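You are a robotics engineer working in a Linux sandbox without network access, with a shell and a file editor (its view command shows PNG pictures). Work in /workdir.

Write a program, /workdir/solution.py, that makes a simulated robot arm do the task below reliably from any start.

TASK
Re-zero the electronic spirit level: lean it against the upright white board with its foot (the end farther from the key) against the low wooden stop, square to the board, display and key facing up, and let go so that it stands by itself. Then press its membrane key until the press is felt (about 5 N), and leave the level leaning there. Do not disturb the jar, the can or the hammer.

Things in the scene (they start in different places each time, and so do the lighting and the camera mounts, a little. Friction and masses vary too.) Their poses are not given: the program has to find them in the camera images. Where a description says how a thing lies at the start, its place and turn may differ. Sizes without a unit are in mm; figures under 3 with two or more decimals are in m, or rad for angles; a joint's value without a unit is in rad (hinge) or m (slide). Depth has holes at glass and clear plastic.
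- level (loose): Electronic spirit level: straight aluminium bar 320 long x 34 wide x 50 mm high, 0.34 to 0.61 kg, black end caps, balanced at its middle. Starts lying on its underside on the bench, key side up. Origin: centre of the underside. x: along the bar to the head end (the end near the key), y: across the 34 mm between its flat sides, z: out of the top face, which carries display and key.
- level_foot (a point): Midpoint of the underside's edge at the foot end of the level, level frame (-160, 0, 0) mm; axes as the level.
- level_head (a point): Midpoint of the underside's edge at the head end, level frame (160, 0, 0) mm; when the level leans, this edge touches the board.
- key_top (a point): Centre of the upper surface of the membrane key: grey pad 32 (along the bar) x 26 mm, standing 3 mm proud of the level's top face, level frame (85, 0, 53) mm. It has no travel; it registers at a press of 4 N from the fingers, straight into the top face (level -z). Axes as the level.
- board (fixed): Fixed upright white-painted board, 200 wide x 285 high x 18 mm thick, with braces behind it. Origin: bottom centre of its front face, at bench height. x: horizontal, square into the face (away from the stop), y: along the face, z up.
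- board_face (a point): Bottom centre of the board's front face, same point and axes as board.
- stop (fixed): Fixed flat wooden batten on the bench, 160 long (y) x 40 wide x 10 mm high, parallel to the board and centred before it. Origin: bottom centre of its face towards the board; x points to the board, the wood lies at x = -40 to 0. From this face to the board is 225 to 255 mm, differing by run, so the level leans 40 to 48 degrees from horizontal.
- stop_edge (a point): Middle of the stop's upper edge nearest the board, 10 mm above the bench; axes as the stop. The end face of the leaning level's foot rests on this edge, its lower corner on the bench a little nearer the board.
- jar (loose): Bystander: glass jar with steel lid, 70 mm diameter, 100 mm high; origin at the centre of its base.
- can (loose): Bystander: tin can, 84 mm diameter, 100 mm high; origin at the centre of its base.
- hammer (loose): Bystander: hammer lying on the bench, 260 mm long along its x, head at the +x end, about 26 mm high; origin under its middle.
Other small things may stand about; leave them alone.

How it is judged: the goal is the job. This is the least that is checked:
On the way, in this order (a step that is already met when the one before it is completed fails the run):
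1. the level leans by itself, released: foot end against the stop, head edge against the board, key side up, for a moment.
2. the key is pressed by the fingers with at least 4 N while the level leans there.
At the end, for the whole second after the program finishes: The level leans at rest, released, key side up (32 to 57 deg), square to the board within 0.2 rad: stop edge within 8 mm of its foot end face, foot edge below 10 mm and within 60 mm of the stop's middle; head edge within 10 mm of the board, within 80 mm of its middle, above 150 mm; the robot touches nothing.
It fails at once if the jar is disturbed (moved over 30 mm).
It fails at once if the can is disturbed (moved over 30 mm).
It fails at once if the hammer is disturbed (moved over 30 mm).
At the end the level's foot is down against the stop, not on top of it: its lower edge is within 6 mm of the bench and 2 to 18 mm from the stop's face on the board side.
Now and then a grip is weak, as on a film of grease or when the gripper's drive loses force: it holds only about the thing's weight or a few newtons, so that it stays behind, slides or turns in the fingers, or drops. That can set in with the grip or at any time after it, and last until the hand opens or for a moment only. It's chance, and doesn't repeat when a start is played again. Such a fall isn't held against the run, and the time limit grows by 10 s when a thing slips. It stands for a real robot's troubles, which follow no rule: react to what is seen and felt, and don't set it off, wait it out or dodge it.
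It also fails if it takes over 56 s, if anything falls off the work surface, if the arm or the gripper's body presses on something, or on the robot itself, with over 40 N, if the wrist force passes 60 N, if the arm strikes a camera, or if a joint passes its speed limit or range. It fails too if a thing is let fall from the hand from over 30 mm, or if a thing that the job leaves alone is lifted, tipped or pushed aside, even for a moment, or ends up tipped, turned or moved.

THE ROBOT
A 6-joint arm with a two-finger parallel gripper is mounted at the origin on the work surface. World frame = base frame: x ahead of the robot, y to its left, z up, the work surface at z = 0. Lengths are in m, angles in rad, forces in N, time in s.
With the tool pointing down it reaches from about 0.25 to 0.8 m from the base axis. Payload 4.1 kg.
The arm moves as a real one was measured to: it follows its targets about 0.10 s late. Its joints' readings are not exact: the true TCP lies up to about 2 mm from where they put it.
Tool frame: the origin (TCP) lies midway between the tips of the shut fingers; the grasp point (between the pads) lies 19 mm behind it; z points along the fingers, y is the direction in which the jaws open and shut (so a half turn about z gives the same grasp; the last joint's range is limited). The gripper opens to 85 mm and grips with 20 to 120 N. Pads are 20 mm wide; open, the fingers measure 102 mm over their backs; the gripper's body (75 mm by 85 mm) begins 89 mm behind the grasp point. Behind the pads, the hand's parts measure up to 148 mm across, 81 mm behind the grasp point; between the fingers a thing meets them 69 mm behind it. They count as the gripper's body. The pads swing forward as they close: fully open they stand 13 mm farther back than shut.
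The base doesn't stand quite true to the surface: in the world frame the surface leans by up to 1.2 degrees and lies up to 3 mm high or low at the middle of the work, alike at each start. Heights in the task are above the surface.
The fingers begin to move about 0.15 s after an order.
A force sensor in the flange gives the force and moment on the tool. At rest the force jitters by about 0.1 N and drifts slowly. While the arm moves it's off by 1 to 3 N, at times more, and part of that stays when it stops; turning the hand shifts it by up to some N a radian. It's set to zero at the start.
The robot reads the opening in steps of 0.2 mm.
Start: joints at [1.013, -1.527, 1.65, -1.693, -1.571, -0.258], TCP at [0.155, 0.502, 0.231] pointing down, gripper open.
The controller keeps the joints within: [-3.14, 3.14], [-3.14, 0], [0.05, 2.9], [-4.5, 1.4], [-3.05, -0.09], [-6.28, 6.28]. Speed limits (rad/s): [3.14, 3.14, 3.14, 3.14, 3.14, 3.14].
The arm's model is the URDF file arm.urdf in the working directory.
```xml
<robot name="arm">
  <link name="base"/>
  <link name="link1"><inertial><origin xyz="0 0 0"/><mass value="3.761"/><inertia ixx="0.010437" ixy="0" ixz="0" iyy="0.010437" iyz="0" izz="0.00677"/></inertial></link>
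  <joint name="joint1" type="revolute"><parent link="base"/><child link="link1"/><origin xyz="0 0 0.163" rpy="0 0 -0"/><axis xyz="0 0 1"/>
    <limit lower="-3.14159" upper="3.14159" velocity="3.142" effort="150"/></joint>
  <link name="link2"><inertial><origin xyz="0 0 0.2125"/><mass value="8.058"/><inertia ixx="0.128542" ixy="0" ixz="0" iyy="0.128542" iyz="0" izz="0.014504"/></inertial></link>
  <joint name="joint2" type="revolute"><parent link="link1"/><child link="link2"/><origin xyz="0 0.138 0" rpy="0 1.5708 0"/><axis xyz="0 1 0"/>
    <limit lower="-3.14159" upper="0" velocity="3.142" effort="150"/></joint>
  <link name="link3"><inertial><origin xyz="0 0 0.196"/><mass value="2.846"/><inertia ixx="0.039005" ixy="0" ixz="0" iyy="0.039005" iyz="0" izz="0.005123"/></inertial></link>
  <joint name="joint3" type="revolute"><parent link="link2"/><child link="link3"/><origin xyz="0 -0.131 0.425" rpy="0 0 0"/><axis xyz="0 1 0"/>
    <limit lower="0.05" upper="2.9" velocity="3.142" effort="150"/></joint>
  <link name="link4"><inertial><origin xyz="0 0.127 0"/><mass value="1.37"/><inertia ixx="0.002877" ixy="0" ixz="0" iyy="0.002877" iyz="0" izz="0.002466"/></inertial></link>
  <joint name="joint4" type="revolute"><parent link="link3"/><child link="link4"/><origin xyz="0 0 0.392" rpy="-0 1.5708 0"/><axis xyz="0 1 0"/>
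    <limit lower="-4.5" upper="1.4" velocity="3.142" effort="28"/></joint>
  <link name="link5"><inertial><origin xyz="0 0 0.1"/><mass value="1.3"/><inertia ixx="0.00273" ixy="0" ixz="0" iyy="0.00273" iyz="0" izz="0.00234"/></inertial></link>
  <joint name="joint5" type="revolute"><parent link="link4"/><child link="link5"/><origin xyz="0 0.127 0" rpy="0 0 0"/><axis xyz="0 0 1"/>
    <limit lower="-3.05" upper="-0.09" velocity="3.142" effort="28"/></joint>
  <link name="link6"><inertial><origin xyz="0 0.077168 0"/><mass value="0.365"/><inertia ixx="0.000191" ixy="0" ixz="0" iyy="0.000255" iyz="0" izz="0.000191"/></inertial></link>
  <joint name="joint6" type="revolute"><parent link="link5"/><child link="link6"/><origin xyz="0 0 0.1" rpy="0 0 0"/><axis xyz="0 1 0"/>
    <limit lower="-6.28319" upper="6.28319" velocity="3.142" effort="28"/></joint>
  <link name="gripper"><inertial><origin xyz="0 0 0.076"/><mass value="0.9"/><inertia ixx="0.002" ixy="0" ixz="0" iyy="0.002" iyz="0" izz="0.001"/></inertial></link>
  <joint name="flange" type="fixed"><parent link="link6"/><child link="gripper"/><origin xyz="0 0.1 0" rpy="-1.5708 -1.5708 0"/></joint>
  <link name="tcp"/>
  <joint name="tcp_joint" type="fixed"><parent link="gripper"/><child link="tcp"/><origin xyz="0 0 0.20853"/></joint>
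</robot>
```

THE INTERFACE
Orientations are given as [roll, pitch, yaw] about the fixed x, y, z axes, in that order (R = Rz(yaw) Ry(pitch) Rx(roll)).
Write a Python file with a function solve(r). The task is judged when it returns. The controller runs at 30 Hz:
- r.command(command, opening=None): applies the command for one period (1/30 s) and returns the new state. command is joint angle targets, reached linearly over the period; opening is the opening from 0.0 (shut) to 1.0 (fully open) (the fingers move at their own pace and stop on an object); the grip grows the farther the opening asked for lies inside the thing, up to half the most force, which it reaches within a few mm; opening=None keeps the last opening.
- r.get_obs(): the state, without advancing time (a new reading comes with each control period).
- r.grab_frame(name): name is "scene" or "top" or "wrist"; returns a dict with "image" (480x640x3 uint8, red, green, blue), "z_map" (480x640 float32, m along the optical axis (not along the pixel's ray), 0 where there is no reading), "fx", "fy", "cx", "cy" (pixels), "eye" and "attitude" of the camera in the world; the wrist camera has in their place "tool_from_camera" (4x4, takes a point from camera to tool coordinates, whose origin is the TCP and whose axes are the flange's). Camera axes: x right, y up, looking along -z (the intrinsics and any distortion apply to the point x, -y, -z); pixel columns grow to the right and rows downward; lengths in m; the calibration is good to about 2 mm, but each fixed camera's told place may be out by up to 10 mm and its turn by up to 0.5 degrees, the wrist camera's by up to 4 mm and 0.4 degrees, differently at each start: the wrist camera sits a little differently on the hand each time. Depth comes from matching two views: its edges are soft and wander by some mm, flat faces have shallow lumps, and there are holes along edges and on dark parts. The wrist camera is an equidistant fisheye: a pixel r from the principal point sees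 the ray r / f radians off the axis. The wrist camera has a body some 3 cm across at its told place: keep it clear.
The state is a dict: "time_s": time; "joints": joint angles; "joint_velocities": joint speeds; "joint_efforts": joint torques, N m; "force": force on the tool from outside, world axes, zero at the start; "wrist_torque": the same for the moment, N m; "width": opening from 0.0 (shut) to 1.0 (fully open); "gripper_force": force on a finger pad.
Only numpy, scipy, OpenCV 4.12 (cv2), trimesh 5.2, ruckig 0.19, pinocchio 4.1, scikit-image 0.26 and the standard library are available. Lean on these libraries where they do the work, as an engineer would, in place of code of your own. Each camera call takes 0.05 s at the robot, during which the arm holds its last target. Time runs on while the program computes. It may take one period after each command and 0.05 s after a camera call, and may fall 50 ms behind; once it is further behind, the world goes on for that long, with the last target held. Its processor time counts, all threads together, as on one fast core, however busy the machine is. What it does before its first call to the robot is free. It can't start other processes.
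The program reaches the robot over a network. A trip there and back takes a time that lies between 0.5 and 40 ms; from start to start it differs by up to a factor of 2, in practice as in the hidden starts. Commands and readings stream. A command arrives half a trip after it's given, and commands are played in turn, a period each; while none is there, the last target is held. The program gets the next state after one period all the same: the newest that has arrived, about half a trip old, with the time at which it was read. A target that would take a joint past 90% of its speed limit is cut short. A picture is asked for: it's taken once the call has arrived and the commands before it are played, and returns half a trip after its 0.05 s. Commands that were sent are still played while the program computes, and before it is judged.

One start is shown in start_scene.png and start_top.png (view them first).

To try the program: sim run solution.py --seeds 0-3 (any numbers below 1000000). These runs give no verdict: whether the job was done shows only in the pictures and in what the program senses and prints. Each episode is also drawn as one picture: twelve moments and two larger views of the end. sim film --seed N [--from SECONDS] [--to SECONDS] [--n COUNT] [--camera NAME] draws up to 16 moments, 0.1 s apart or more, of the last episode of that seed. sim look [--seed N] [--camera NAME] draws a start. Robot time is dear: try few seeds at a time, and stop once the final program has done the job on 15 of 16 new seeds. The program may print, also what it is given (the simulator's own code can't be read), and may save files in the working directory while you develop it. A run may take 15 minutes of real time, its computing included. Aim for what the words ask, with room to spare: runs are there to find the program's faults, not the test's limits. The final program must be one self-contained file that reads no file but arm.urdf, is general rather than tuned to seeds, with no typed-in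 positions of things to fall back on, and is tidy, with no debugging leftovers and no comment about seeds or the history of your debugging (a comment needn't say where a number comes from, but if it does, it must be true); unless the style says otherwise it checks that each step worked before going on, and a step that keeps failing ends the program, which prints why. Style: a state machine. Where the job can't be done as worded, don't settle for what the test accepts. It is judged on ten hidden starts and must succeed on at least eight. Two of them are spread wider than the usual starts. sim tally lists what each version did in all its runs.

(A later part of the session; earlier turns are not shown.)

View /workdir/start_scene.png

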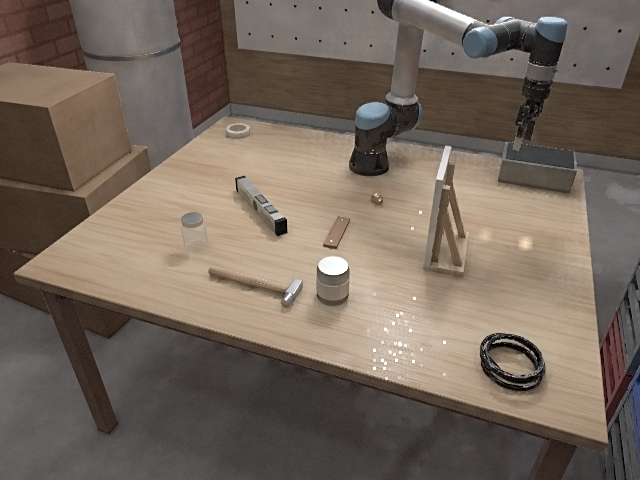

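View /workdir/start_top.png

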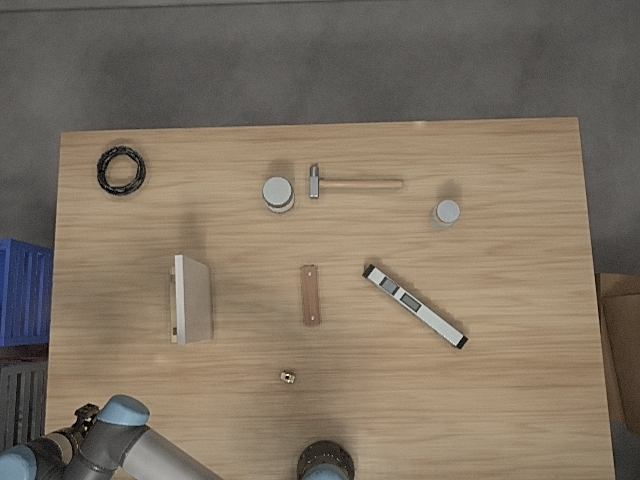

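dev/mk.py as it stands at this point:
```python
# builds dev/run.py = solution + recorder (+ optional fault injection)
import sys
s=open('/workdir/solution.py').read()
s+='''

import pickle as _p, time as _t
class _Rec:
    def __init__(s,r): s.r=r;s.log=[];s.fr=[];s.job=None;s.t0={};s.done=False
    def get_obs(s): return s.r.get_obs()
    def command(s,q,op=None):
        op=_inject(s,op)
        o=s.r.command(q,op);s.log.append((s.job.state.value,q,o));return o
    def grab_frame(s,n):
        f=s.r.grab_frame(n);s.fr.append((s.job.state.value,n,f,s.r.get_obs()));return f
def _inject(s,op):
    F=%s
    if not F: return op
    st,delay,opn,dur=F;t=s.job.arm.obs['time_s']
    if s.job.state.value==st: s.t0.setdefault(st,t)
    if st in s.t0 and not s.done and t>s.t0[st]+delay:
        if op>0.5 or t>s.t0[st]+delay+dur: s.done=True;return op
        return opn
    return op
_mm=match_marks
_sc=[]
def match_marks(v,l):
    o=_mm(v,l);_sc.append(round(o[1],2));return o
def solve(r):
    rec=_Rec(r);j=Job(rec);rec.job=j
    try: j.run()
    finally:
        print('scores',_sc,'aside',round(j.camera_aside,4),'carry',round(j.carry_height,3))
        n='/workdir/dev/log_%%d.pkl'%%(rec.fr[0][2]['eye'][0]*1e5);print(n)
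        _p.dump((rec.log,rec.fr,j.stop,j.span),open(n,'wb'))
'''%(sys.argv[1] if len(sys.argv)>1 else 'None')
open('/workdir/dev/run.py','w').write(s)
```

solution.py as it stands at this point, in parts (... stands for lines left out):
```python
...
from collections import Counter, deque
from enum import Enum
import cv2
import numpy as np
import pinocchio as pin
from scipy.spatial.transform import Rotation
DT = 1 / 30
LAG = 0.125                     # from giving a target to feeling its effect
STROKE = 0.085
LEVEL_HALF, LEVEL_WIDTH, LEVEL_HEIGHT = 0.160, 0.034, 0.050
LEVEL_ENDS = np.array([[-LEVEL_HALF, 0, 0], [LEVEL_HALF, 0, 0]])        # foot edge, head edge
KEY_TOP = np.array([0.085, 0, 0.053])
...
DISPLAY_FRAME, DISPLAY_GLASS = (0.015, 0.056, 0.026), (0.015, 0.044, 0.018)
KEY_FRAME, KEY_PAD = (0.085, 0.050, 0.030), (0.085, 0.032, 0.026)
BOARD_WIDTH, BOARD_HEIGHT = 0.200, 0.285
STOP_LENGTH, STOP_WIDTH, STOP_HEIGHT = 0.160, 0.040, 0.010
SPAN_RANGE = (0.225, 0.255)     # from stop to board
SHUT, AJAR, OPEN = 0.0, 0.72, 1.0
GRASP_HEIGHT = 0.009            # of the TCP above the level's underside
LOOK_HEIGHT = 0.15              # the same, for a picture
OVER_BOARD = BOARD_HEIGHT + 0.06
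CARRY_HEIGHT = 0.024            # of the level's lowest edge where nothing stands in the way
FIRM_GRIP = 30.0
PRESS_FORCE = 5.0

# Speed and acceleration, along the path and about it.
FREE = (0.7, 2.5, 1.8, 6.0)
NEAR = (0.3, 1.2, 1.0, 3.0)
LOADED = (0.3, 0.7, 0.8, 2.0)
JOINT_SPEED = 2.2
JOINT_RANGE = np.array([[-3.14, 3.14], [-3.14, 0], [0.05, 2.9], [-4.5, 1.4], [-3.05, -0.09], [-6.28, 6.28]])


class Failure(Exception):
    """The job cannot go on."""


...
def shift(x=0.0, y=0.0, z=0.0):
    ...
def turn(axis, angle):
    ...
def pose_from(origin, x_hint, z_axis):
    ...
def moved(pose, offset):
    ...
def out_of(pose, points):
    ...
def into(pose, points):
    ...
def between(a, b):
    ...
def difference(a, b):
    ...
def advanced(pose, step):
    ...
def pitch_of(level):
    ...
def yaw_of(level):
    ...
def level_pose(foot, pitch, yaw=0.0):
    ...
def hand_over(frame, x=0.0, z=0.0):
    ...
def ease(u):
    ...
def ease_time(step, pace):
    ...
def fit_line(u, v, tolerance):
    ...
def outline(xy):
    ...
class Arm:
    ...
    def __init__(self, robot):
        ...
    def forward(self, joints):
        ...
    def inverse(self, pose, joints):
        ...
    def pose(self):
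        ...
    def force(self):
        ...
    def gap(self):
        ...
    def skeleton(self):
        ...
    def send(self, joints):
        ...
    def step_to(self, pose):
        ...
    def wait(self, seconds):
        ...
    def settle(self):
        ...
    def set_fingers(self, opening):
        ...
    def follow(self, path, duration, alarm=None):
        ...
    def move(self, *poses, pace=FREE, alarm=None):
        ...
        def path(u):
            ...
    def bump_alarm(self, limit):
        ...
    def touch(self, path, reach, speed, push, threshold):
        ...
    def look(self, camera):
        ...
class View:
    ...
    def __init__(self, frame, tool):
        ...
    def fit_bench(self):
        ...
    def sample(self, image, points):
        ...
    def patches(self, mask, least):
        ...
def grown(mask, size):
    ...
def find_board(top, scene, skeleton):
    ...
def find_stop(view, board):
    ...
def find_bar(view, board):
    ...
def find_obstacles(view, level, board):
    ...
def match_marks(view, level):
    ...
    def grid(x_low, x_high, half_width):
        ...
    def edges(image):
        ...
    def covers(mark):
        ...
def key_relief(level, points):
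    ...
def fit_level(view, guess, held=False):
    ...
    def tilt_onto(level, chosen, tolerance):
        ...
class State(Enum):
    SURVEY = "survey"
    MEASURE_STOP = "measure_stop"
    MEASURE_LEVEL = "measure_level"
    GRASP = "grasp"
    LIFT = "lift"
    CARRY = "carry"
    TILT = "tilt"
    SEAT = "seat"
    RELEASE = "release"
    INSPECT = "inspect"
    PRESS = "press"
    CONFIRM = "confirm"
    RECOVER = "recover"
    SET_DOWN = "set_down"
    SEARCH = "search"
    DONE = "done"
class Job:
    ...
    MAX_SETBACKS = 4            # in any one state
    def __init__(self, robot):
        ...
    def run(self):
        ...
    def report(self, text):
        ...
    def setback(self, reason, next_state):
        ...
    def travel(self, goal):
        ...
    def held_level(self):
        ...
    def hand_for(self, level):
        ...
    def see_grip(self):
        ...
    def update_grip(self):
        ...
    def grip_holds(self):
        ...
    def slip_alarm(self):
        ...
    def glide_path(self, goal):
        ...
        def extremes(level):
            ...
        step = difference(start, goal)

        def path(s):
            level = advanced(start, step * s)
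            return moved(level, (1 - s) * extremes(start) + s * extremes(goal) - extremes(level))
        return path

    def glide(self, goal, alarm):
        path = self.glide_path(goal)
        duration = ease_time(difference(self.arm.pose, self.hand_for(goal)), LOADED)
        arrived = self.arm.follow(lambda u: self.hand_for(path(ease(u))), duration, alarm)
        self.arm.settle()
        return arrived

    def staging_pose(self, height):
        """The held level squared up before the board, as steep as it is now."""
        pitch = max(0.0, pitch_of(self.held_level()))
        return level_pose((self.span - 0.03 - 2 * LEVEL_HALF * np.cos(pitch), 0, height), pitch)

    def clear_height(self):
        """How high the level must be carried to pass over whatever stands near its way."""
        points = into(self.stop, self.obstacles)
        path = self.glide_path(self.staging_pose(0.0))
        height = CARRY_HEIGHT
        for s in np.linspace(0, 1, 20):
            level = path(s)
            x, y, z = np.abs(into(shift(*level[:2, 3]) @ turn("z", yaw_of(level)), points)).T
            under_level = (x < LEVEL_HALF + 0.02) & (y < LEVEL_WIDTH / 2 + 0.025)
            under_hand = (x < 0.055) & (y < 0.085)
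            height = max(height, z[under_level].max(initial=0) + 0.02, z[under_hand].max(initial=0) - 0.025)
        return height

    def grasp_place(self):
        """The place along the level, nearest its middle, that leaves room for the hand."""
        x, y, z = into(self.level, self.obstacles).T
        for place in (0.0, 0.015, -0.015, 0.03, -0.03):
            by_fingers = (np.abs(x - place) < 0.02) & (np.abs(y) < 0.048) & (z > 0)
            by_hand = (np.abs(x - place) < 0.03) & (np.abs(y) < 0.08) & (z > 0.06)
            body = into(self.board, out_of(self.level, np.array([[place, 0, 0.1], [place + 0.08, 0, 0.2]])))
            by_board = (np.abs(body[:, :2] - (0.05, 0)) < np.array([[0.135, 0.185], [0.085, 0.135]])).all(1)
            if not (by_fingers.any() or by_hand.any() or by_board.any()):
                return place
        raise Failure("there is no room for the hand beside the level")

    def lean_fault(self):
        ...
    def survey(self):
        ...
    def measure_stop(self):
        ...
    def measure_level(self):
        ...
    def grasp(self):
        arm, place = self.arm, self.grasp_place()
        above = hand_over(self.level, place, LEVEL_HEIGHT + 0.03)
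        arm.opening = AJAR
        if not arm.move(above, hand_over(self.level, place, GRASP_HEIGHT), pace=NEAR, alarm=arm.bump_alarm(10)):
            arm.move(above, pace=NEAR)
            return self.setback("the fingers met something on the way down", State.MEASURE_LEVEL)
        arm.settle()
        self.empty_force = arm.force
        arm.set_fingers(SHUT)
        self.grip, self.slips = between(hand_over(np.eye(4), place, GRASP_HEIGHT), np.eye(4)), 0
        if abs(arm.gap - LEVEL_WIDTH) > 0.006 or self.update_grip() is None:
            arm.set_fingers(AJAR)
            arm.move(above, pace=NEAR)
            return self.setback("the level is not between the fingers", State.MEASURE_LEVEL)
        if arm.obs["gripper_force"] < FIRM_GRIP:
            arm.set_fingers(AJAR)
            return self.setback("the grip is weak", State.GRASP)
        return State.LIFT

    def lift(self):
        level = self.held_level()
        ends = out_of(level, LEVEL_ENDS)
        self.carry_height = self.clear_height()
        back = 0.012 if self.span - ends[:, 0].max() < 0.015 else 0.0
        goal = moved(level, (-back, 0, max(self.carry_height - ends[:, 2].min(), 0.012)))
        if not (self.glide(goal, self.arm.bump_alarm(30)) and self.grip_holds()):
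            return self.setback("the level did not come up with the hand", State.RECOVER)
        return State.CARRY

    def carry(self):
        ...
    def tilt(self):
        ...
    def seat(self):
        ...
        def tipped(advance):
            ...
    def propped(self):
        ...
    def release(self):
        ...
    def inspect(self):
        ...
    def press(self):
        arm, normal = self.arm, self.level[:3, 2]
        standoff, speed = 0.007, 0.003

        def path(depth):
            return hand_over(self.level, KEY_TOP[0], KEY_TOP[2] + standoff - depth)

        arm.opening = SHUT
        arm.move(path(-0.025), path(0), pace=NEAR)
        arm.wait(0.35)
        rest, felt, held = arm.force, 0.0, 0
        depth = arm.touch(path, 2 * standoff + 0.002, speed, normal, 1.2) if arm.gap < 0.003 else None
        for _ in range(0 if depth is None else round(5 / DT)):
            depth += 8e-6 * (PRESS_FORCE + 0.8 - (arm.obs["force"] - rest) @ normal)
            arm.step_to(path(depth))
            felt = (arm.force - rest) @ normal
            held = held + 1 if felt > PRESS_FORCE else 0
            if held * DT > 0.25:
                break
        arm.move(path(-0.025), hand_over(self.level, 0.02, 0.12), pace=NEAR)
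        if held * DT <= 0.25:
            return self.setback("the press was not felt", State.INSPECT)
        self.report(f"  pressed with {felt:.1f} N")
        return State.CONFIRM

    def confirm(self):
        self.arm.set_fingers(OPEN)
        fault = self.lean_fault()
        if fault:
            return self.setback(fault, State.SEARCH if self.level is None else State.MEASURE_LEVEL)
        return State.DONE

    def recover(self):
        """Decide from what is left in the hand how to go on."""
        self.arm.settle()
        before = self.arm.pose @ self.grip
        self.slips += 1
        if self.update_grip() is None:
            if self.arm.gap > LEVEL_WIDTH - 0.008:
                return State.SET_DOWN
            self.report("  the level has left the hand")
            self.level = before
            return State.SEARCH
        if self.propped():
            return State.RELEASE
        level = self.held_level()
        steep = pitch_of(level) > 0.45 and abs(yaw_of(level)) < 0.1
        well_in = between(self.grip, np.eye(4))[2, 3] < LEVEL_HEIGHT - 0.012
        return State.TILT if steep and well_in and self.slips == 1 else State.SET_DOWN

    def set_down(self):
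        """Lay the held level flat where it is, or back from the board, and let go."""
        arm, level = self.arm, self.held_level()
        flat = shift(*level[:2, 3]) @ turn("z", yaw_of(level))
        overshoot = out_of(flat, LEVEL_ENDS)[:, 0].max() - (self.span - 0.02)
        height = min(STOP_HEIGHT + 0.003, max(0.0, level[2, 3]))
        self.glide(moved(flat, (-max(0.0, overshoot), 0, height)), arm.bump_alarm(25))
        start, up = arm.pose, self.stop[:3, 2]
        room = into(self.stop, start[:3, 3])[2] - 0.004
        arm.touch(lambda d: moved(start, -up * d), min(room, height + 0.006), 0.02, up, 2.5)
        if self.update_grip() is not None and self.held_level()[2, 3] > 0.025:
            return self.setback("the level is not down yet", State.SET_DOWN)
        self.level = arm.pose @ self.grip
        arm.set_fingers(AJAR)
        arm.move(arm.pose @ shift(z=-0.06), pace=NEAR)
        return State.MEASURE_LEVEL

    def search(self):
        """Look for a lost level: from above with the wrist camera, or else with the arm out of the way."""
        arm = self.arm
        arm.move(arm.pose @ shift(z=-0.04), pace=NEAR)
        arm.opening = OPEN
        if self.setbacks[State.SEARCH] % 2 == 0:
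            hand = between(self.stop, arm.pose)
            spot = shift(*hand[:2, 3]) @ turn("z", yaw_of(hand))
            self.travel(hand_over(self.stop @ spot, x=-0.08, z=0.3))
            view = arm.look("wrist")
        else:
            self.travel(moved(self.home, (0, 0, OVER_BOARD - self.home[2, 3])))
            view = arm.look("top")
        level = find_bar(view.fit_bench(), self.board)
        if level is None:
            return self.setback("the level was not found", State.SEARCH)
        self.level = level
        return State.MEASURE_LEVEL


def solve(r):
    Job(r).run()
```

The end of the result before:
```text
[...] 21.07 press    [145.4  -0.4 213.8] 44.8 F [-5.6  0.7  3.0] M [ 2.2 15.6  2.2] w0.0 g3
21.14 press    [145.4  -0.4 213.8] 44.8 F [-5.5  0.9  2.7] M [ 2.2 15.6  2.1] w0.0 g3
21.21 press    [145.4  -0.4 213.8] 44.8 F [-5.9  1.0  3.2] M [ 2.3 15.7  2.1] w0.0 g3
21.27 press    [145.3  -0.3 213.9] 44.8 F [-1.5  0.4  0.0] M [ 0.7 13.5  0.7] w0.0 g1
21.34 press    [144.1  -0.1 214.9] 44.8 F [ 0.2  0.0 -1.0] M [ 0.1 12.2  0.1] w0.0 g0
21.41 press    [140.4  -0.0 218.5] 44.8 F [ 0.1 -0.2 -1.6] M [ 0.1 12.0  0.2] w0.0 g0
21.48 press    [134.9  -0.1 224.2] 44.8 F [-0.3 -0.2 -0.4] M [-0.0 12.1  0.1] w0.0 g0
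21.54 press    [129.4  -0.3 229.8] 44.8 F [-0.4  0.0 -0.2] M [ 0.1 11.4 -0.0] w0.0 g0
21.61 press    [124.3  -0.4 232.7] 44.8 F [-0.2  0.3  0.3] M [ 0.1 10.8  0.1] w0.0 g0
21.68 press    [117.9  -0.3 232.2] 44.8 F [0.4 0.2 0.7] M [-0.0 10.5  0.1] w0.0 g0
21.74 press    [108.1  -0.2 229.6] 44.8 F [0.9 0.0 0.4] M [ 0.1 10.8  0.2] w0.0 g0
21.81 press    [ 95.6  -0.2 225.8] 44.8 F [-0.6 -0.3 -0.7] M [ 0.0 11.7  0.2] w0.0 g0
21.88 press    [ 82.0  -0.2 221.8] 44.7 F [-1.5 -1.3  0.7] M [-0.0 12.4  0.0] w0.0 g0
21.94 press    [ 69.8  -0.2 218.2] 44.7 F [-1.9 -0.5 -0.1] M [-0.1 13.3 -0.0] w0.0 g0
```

```bash
cd /workdir && python - <<'E'
s=open('solution.py').read()
a=s.index('    def recover(self):');b=s.index('    def search(self):')
s=s[:a]+'''    def recover(self):
        """Decide from what is left in the hand how to go on."""
        self.arm.settle()
        self.slips += 1
        if self.update_grip() is None:
            if self.arm.gap > LEVEL_WIDTH - 0.008:
                return State.SET_DOWN
            self.report("  the level has left the hand")
            return State.SEARCH
        if self.propped():
            return State.RELEASE
        level, hand = self.held_level(), np.linalg.inv(self.grip)
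        lowest = out_of(level, LEVEL_ENDS)[:, 2].min()
        usable = (self.slips == 1 and self.arm.obs["gripper_force"] > FIRM_GRIP
                  and hand[2, 3] < LEVEL_HEIGHT - 0.025 and abs(pitch_of(hand)) < 0.25)
        if usable and pitch_of(level) > 0.45 and lowest > STOP_HEIGHT + 0.004:
            return State.TILT
        if lowest > self.height_over([level]) - 0.012 > CARRY_HEIGHT - 0.012:       # nowhere to put it down here
            return State.CARRY
        return State.SET_DOWN

    def resting_pose(self):
        """The nearest pose, a little above its supports, in which the held level would stay."""
        level = self.held_level()
        foot = out_of(level, LEVEL_ENDS[0])
        if foot[0] > 0.002 and pitch_of(level) > 0.45:
            x = max(foot[0], STOP_HEIGHT + 0.005)
            return level_pose((x, foot[1], 0.003), np.arccos((self.span - x - 0.003) / (2 * LEVEL_HALF)))
        flat = shift(*level[:2, 3], np.clip(level[2, 3], 0, STOP_HEIGHT + 0.004)) @ turn("z", yaw_of(level))
        return moved(flat, (min(0.0, self.span - 0.02 - out_of(flat, LEVEL_ENDS)[:, 0].max()), 0, 0))

    def set_down(self):
        """Lower the level in short stages until something else bears it, and let go."""
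        arm = self.arm
        for _ in range(8):
            before, goal = self.held_level(), self.resting_pose()
            way = np.linalg.norm(out_of(before, LEVEL_ENDS) - out_of(goal, LEVEL_ENDS), axis=1).mean()
            share = min(1.0, 0.045 / max(way, 1e-6))
            stage = self.glide_path(goal)(share)
            free = self.glide(stage, arm.bump_alarm(8), GENTLE)
            seen = self.update_grip() is not None
            if arm.gap < LEVEL_WIDTH - 0.008:
                return self.setback("the level has left the hand", State.SEARCH)
            stays_behind = seen and self.held_level()[2, 3] - stage[2, 3] > 0.008
            if stays_behind or not free:
                break
            if share == 1:
                start, up = arm.pose, self.stop[:3, 2]
                room = min(into(self.stop, start[:3, 3])[2] - 0.004, out_of(goal, LEVEL_ENDS[0])[2] + 0.004)
                arm.touch(lambda d: moved(start, -up * d), room, 0.015, up, 2.0)
                break
        if out_of(self.held_level(), LEVEL_ENDS)[:, 2].min() > STOP_HEIGHT + 0.012:
            return self.setback("the level is not down yet", State.SET_DOWN)
        self.level = arm.pose @ self.grip
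        arm.set_fingers(AJAR)
        arm.move(arm.pose @ shift(z=-0.06), pace=NEAR)
        return State.MEASURE_LEVEL

'''+s[b:]
a=s.index('    def clear_height(self):');b=s.index('    def grasp_place(self):')
s=s[:a]+'''    def height_over(self, levels):
        """How high the level must be carried to pass over whatever stands near these poses at the stop."""
        points, height = into(self.stop, self.obstacles), CARRY_HEIGHT
        for level in levels:
            x, y, z = np.abs(into(shift(*level[:2, 3]) @ turn("z", yaw_of(level)), points)).T
            under_level = (x < LEVEL_HALF + 0.02) & (y < LEVEL_WIDTH / 2 + 0.025)
            under_hand = (x < 0.055) & (y < 0.085)
            height = max(height, z[under_level].max(initial=0) + 0.02, z[under_hand].max(initial=0) - 0.025)
        return height

'''+s[b:]
s=s.replace("self.carry_height = self.clear_height()","self.carry_height = self.height_over(map(self.glide_path(self.staging_pose(0.0)), np.linspace(0, 1, 20)))")
s=s.replace('''    def glide(self, goal, alarm):
        path = self.glide_path(goal)
        duration = ease_time(difference(self.arm.pose, self.hand_for(goal)), LOADED)''','''    def glide(self, goal, alarm, pace=LOADED):
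        path = self.glide_path(goal)
        duration = ease_time(difference(self.arm.pose, self.hand_for(goal)), pace)''')
s=s.replace("LOADED = (0.3, 0.7, 0.8, 2.0)\n","LOADED = (0.3, 0.7, 0.8, 2.0)\nGENTLE = (0.08, 0.5, 0.5, 2.0)\n")
s=s.replace('''        arm.set_fingers(SHUT)
        self.grip, self.slips''','''        for gap in np.arange(LEVEL_WIDTH + 0.014, LEVEL_WIDTH - 0.006, -0.0015):     # slowly on to the sides
            arm.opening = gap / STROKE
            arm.wait(DT)
        arm.set_fingers(SHUT)
        self.grip, self.slips''')
open('solution.py','w').write(s)
E
python dev/mk.py; sim run dev/run.py --seeds 3-6
```

```text
seed 3: ran (26.07 s, 0.4 s of it while the program computed)
  peaks (forces smoothed over 0.04 s; joint_speed as a share of its limit): {'wrist_N': 8.08, 'joint_speed': 0.65}
  printed:
      0.0 s  survey
      0.1 s  measure_stop
      3.0 s    the stop is 254 mm from the board
      3.0 s  measure_level
      4.1 s  grasp
      6.1 s  lift
      6.9 s  carry
      9.6 s  tilt
     11.8 s  seat
     16.7 s  release
     18.1 s  inspect
     18.4 s    lean 40.3 deg, skew 0.0 deg, foot 0.1 mm from the stop and 2.2 mm up, head 1.2 mm from the board
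     18.4 s  press
     23.5 s    pressed with 5.6 N
     23.5 s  confirm
     24.7 s    lean 40.3 deg, skew 0.0 deg, foot 0.1 mm from the stop and 2.2 mm up, head 1.2 mm from the board
     24.7 s  done: the key was pressed and the level leans in place
    scores [0.93, 0.8, 0.94, 0.94, 0.94, 0.93, 0.92, 0.91, 0.8, 0.92, 0.81] aside 0.0005 carry 0.024
    /workdir/dev/log_42130.pkl
seed 4: ran (23.95 s, 0.28 s of it while the program computed)
  peaks (forces smoothed over 0.04 s; joint_speed as a share of its limit): {'wrist_N': 8.79, 'joint_speed': 0.65}
  printed:
      0.0 s  survey
      0.1 s  measure_stop
      2.4 s    the stop is 236 mm from the board
      2.4 s  measure_level
      3.5 s  grasp
      5.6 s  lift
      6.3 s  carry
      8.6 s  tilt
     11.0 s  seat
     15.7 s  release
     17.0 s  inspect
     17.3 s    lean 44.9 deg, skew -0.2 deg, foot 1.5 mm from the stop and 1.3 mm up, head -2.5 mm from the board
     17.3 s  press
     21.5 s    pressed with 5.5 N
     21.5 s  confirm
     22.6 s    lean 44.8 deg, skew -0.1 deg, foot 1.5 mm from the stop and 1.3 mm up, head -2.5 mm from the board
     22.6 s  done: the key was pressed and the level leans in place
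    scores [0.92, 0.79, 0.92, 0.92, 0.92, 0.92, 0.92, 0.91, 0.78, 0.92, 0.79] aside 0.0005 carry 0.024
    /workdir/dev/log_40899.pkl
seed 5: ran (25.72 s, 0.36 s of it while the program computed)
  peaks (forces smoothed over 0.04 s; joint_speed as a share of its limit): {'wrist_N': 8.12, 'joint_speed': 0.66}
  printed:
      0.0 s  survey
      0.1 s  measure_stop
      2.7 s    the stop is 253 mm from the board
      2.7 s  measure_level
      3.7 s  grasp
      5.7 s  lift
      6.5 s  carry
      9.2 s  tilt
     11.5 s  seat
     16.9 s  release
     18.2 s  inspect
     18.5 s    lean 40.0 deg, skew -0.0 deg, foot 0.4 mm from the stop and 1.1 mm up, head -1.2 mm from the board
     18.5 s  press
     23.2 s    pressed with 5.4 N
     23.2 s  confirm
     24.3 s    lean 40.0 deg, skew -0.1 deg, foot 0.4 mm from the stop and 1.1 mm up, head -1.1 mm from the board
     24.3 s  done: the key was pressed and the level leans in place
    scores [0.92, 0.79, 0.93, 0.93, 0.93, 0.93, 0.93, 0.92, 0.8, 0.92, 0.81] aside 0.0015 carry 0.024
    /workdir/dev/log_39743.pkl
seed 6: ran (28.42 s, 0.43 s of it while the program computed)
  peaks (forces smoothed over 0.04 s; joint_speed as a share of its limit): {'wrist_N': 6.31, 'joint_speed': 0.66}
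  printed:
      0.0 s  survey
      0.1 s  measure_stop
      3.9 s    the stop is 225 mm from the board
      3.9 s  measure_level
      5.0 s  grasp
      7.0 s  lift
      7.8 s  carry
     10.8 s  tilt
     13.3 s  seat
     18.3 s  release
     19.6 s  inspect
     19.9 s    lean 48.0 deg, skew 0.1 deg, foot -0.0 mm from the stop and 0.7 mm up, head -0.7 mm from the board
     19.9 s  press
     25.9 s    pressed with 5.7 N
     25.9 s  confirm
     27.0 s    lean 48.0 deg, skew 0.0 deg, foot 0.1 mm from the stop and 0.6 mm up, head -0.7 mm from the board
     27.0 s  done: the key was pressed and the level leans in place
    scores [0.92, 0.79, 0.93, 0.94, 0.93, 0.92, 0.93, 0.92, 0.79, 0.92, 0.79] aside 0.0015 carry 0.024
    /workdir/dev/log_38738.pkl
seed 3 drawn, picture: /workdir/pics/film_8_3.png
seed 4 drawn, picture: /workdir/pics/film_8_4.png
seed 5 drawn, picture: /workdir/pics/film_8_5.png
seed 6 drawn, picture: /workdir/pics/film_8_6.png
4 run
```

```bash
cd /workdir && sed -i 's/standoff, speed = 0.007, 0.003/standoff, speed = 0.008, 0.003/' solution.py
python dev/mk.py "('tilt',1.1,0.45,0.5)"; sim run dev/run.py --seeds 7
python dev/mk.py "('tilt',1.0,0.398,99)"; sim run dev/run.py --seeds 8
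python dev/mk.py "('carry',1.0,0.398,99)"; sim run dev/run.py --seeds 9
python dev/mk.py "('seat',0.1,0.398,99)"; sim run dev/run.py --seeds 10
```

```text
seed 7: ran (32.58 s, 0.22 s of it while the program computed)
  peaks (forces smoothed over 0.04 s; joint_speed as a share of its limit): {'wrist_N': 8.84, 'joint_speed': 0.66}
  printed:
      0.0 s  survey
      0.1 s  measure_stop
      2.8 s    the stop is 248 mm from the board
      2.8 s  measure_level
      3.8 s  grasp
      5.9 s  lift
      6.6 s  carry
      8.7 s  tilt
     10.3 s    the level slipped or met something while it was tilted
     10.3 s  recover
     10.6 s    the level has left the hand
     10.6 s  search
     12.1 s  measure_level
     13.0 s  grasp
     15.1 s  lift
     15.8 s  carry
     16.4 s  tilt
     18.7 s  seat
     23.4 s  release
     24.8 s  inspect
     25.0 s    lean 42.2 deg, skew -0.0 deg, foot -0.2 mm from the stop and 2.7 mm up, head 1.9 mm from the board
     25.0 s  press
     30.1 s    pressed with 5.4 N
     30.1 s  confirm
     31.2 s    lean 42.3 deg, skew 0.0 deg, foot -0.1 mm from the stop and 2.7 mm up, head 1.9 mm from the board
     31.2 s  done: the key was pressed and the level leans in place
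    scores [0.93, 0.8, 0.94, 0.94, 0.93, 0.21, 0.93, 0.79, 0.93, 0.93, 0.94, 0.92, 0.91, 0.92, 0.8, 0.93, 0.8] aside -0.001 carry 0.024
    /workdir/dev/log_37530.pkl
seed 7 drawn, picture: /workdir/pics/film_9_7.png
1 run
seed 8: ran (36.75 s, 0.35 s of it while the program computed)
  peaks (forces smoothed over 0.04 s; joint_speed as a share of its limit): {'wrist_N': 8.01, 'joint_speed': 0.65}
  printed:
      0.0 s  survey
      0.1 s  measure_stop
      3.1 s    the stop is 228 mm from the board
      3.1 s  measure_level
      4.3 s  grasp
      6.4 s  lift
      7.1 s  carry
     10.4 s  tilt
     12.0 s    the level slipped or met something while it was tilted
     12.0 s  recover
     12.2 s  set_down
     14.7 s  measure_level
     15.8 s  grasp
     17.9 s  lift
     18.6 s  carry
     19.3 s  tilt
     21.7 s  seat
     26.8 s  release
     28.2 s  inspect
     28.4 s    lean 47.0 deg, skew -0.1 deg, foot -0.3 mm from the stop and 0.3 mm up, head -1.1 mm from the board
     28.4 s  press
     34.2 s    pressed with 5.5 N
     34.2 s  confirm
     35.4 s    lean 47.0 deg, skew -0.1 deg, foot -0.3 mm from the stop and 0.3 mm up, head -1.1 mm from the board
     35.4 s  done: the key was pressed and the level leans in place
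    scores [0.91, 0.78, 0.9, 0.9, 0.92, 0.9, 0.91, 0.91, 0.78, 0.92, 0.92, 0.92, 0.92, 0.91, 0.91, 0.78, 0.92, 0.78] aside -0.001 carry 0.024
    /workdir/dev/log_39349.pkl
seed 8 drawn, picture: /workdir/pics/film_10_8.png
1 run
seed 9: ran (33.74 s, 0.21 s of it while the program computed)
  peaks (forces smoothed over 0.04 s; joint_speed as a share of its limit): {'wrist_N': 8.5, 'joint_speed': 0.65}
  printed:
      0.0 s  survey
      0.1 s  measure_stop
      3.6 s    the stop is 232 mm from the board
      3.6 s  measure_level
      4.7 s  grasp
      6.8 s  lift
      7.5 s  carry
      9.1 s    the level slipped or met something while it was carried
      9.1 s  recover
      9.3 s  set_down
     11.2 s  measure_level
     12.0 s  grasp
     14.0 s  lift
     14.7 s  carry
     16.1 s  tilt
     18.5 s  seat
     23.7 s  release
     25.1 s  inspect
     25.3 s    lean 45.7 deg, skew -0.1 deg, foot -0.5 mm from the stop and -0.5 mm up, head -1.2 mm from the board
     25.3 s  press
     31.2 s    pressed with 5.5 N
     31.2 s  confirm
     32.4 s    lean 45.7 deg, skew -0.1 deg, foot -0.5 mm from the stop and -0.5 mm up, head -1.2 mm from the board
     32.4 s  done: the key was pressed and the level leans in place
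    scores [0.92, 0.78, 0.92, 0.93, 0.92, 0.92, 0.93, 0.8, 0.92, 0.92, 0.92, 0.92, 0.92, 0.92, 0.79, 0.93, 0.8] aside 0.002 carry 0.024
    /workdir/dev/log_41082.pkl
seed 9 drawn, picture: /workdir/pics/film_11_9.png
1 run
seed 10: ran (22.32 s, 0.23 s of it while the program computed)
  peaks (forces smoothed over 0.04 s; joint_speed as a share of its limit): {'wrist_N': 8.92, 'joint_speed': 0.66}
  printed:
      0.0 s  survey
      0.1 s  measure_stop
      2.9 s    the stop is 239 mm from the board
      2.9 s  measure_level
      4.0 s  grasp
      6.1 s  lift
      7.2 s  carry
     10.3 s  tilt
     12.7 s  seat
     13.3 s    the level slipped or met something on the way down
     13.3 s  recover
     13.6 s  release
     14.9 s  inspect
     15.2 s    lean 44.0 deg, skew 0.2 deg, foot 1.1 mm from the stop and 0.2 mm up, head -1.6 mm from the board
     15.2 s  press
     19.8 s    pressed with 5.5 N
     19.8 s  confirm
     20.9 s    lean 44.1 deg, skew 0.2 deg, foot 1.1 mm from the stop and 0.2 mm up, head -1.6 mm from the board
     20.9 s  done: the key was pressed and the level leans in place
    scores [0.93, 0.79, 0.94, 0.93, 0.92, 0.9, 0.91, 0.91, 0.8, 0.91, 0.8] aside -0.003 carry 0.082
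    /workdir/dev/log_39021.pkl
seed 10 drawn, picture: /workdir/pics/film_12_10.png
1 run
```

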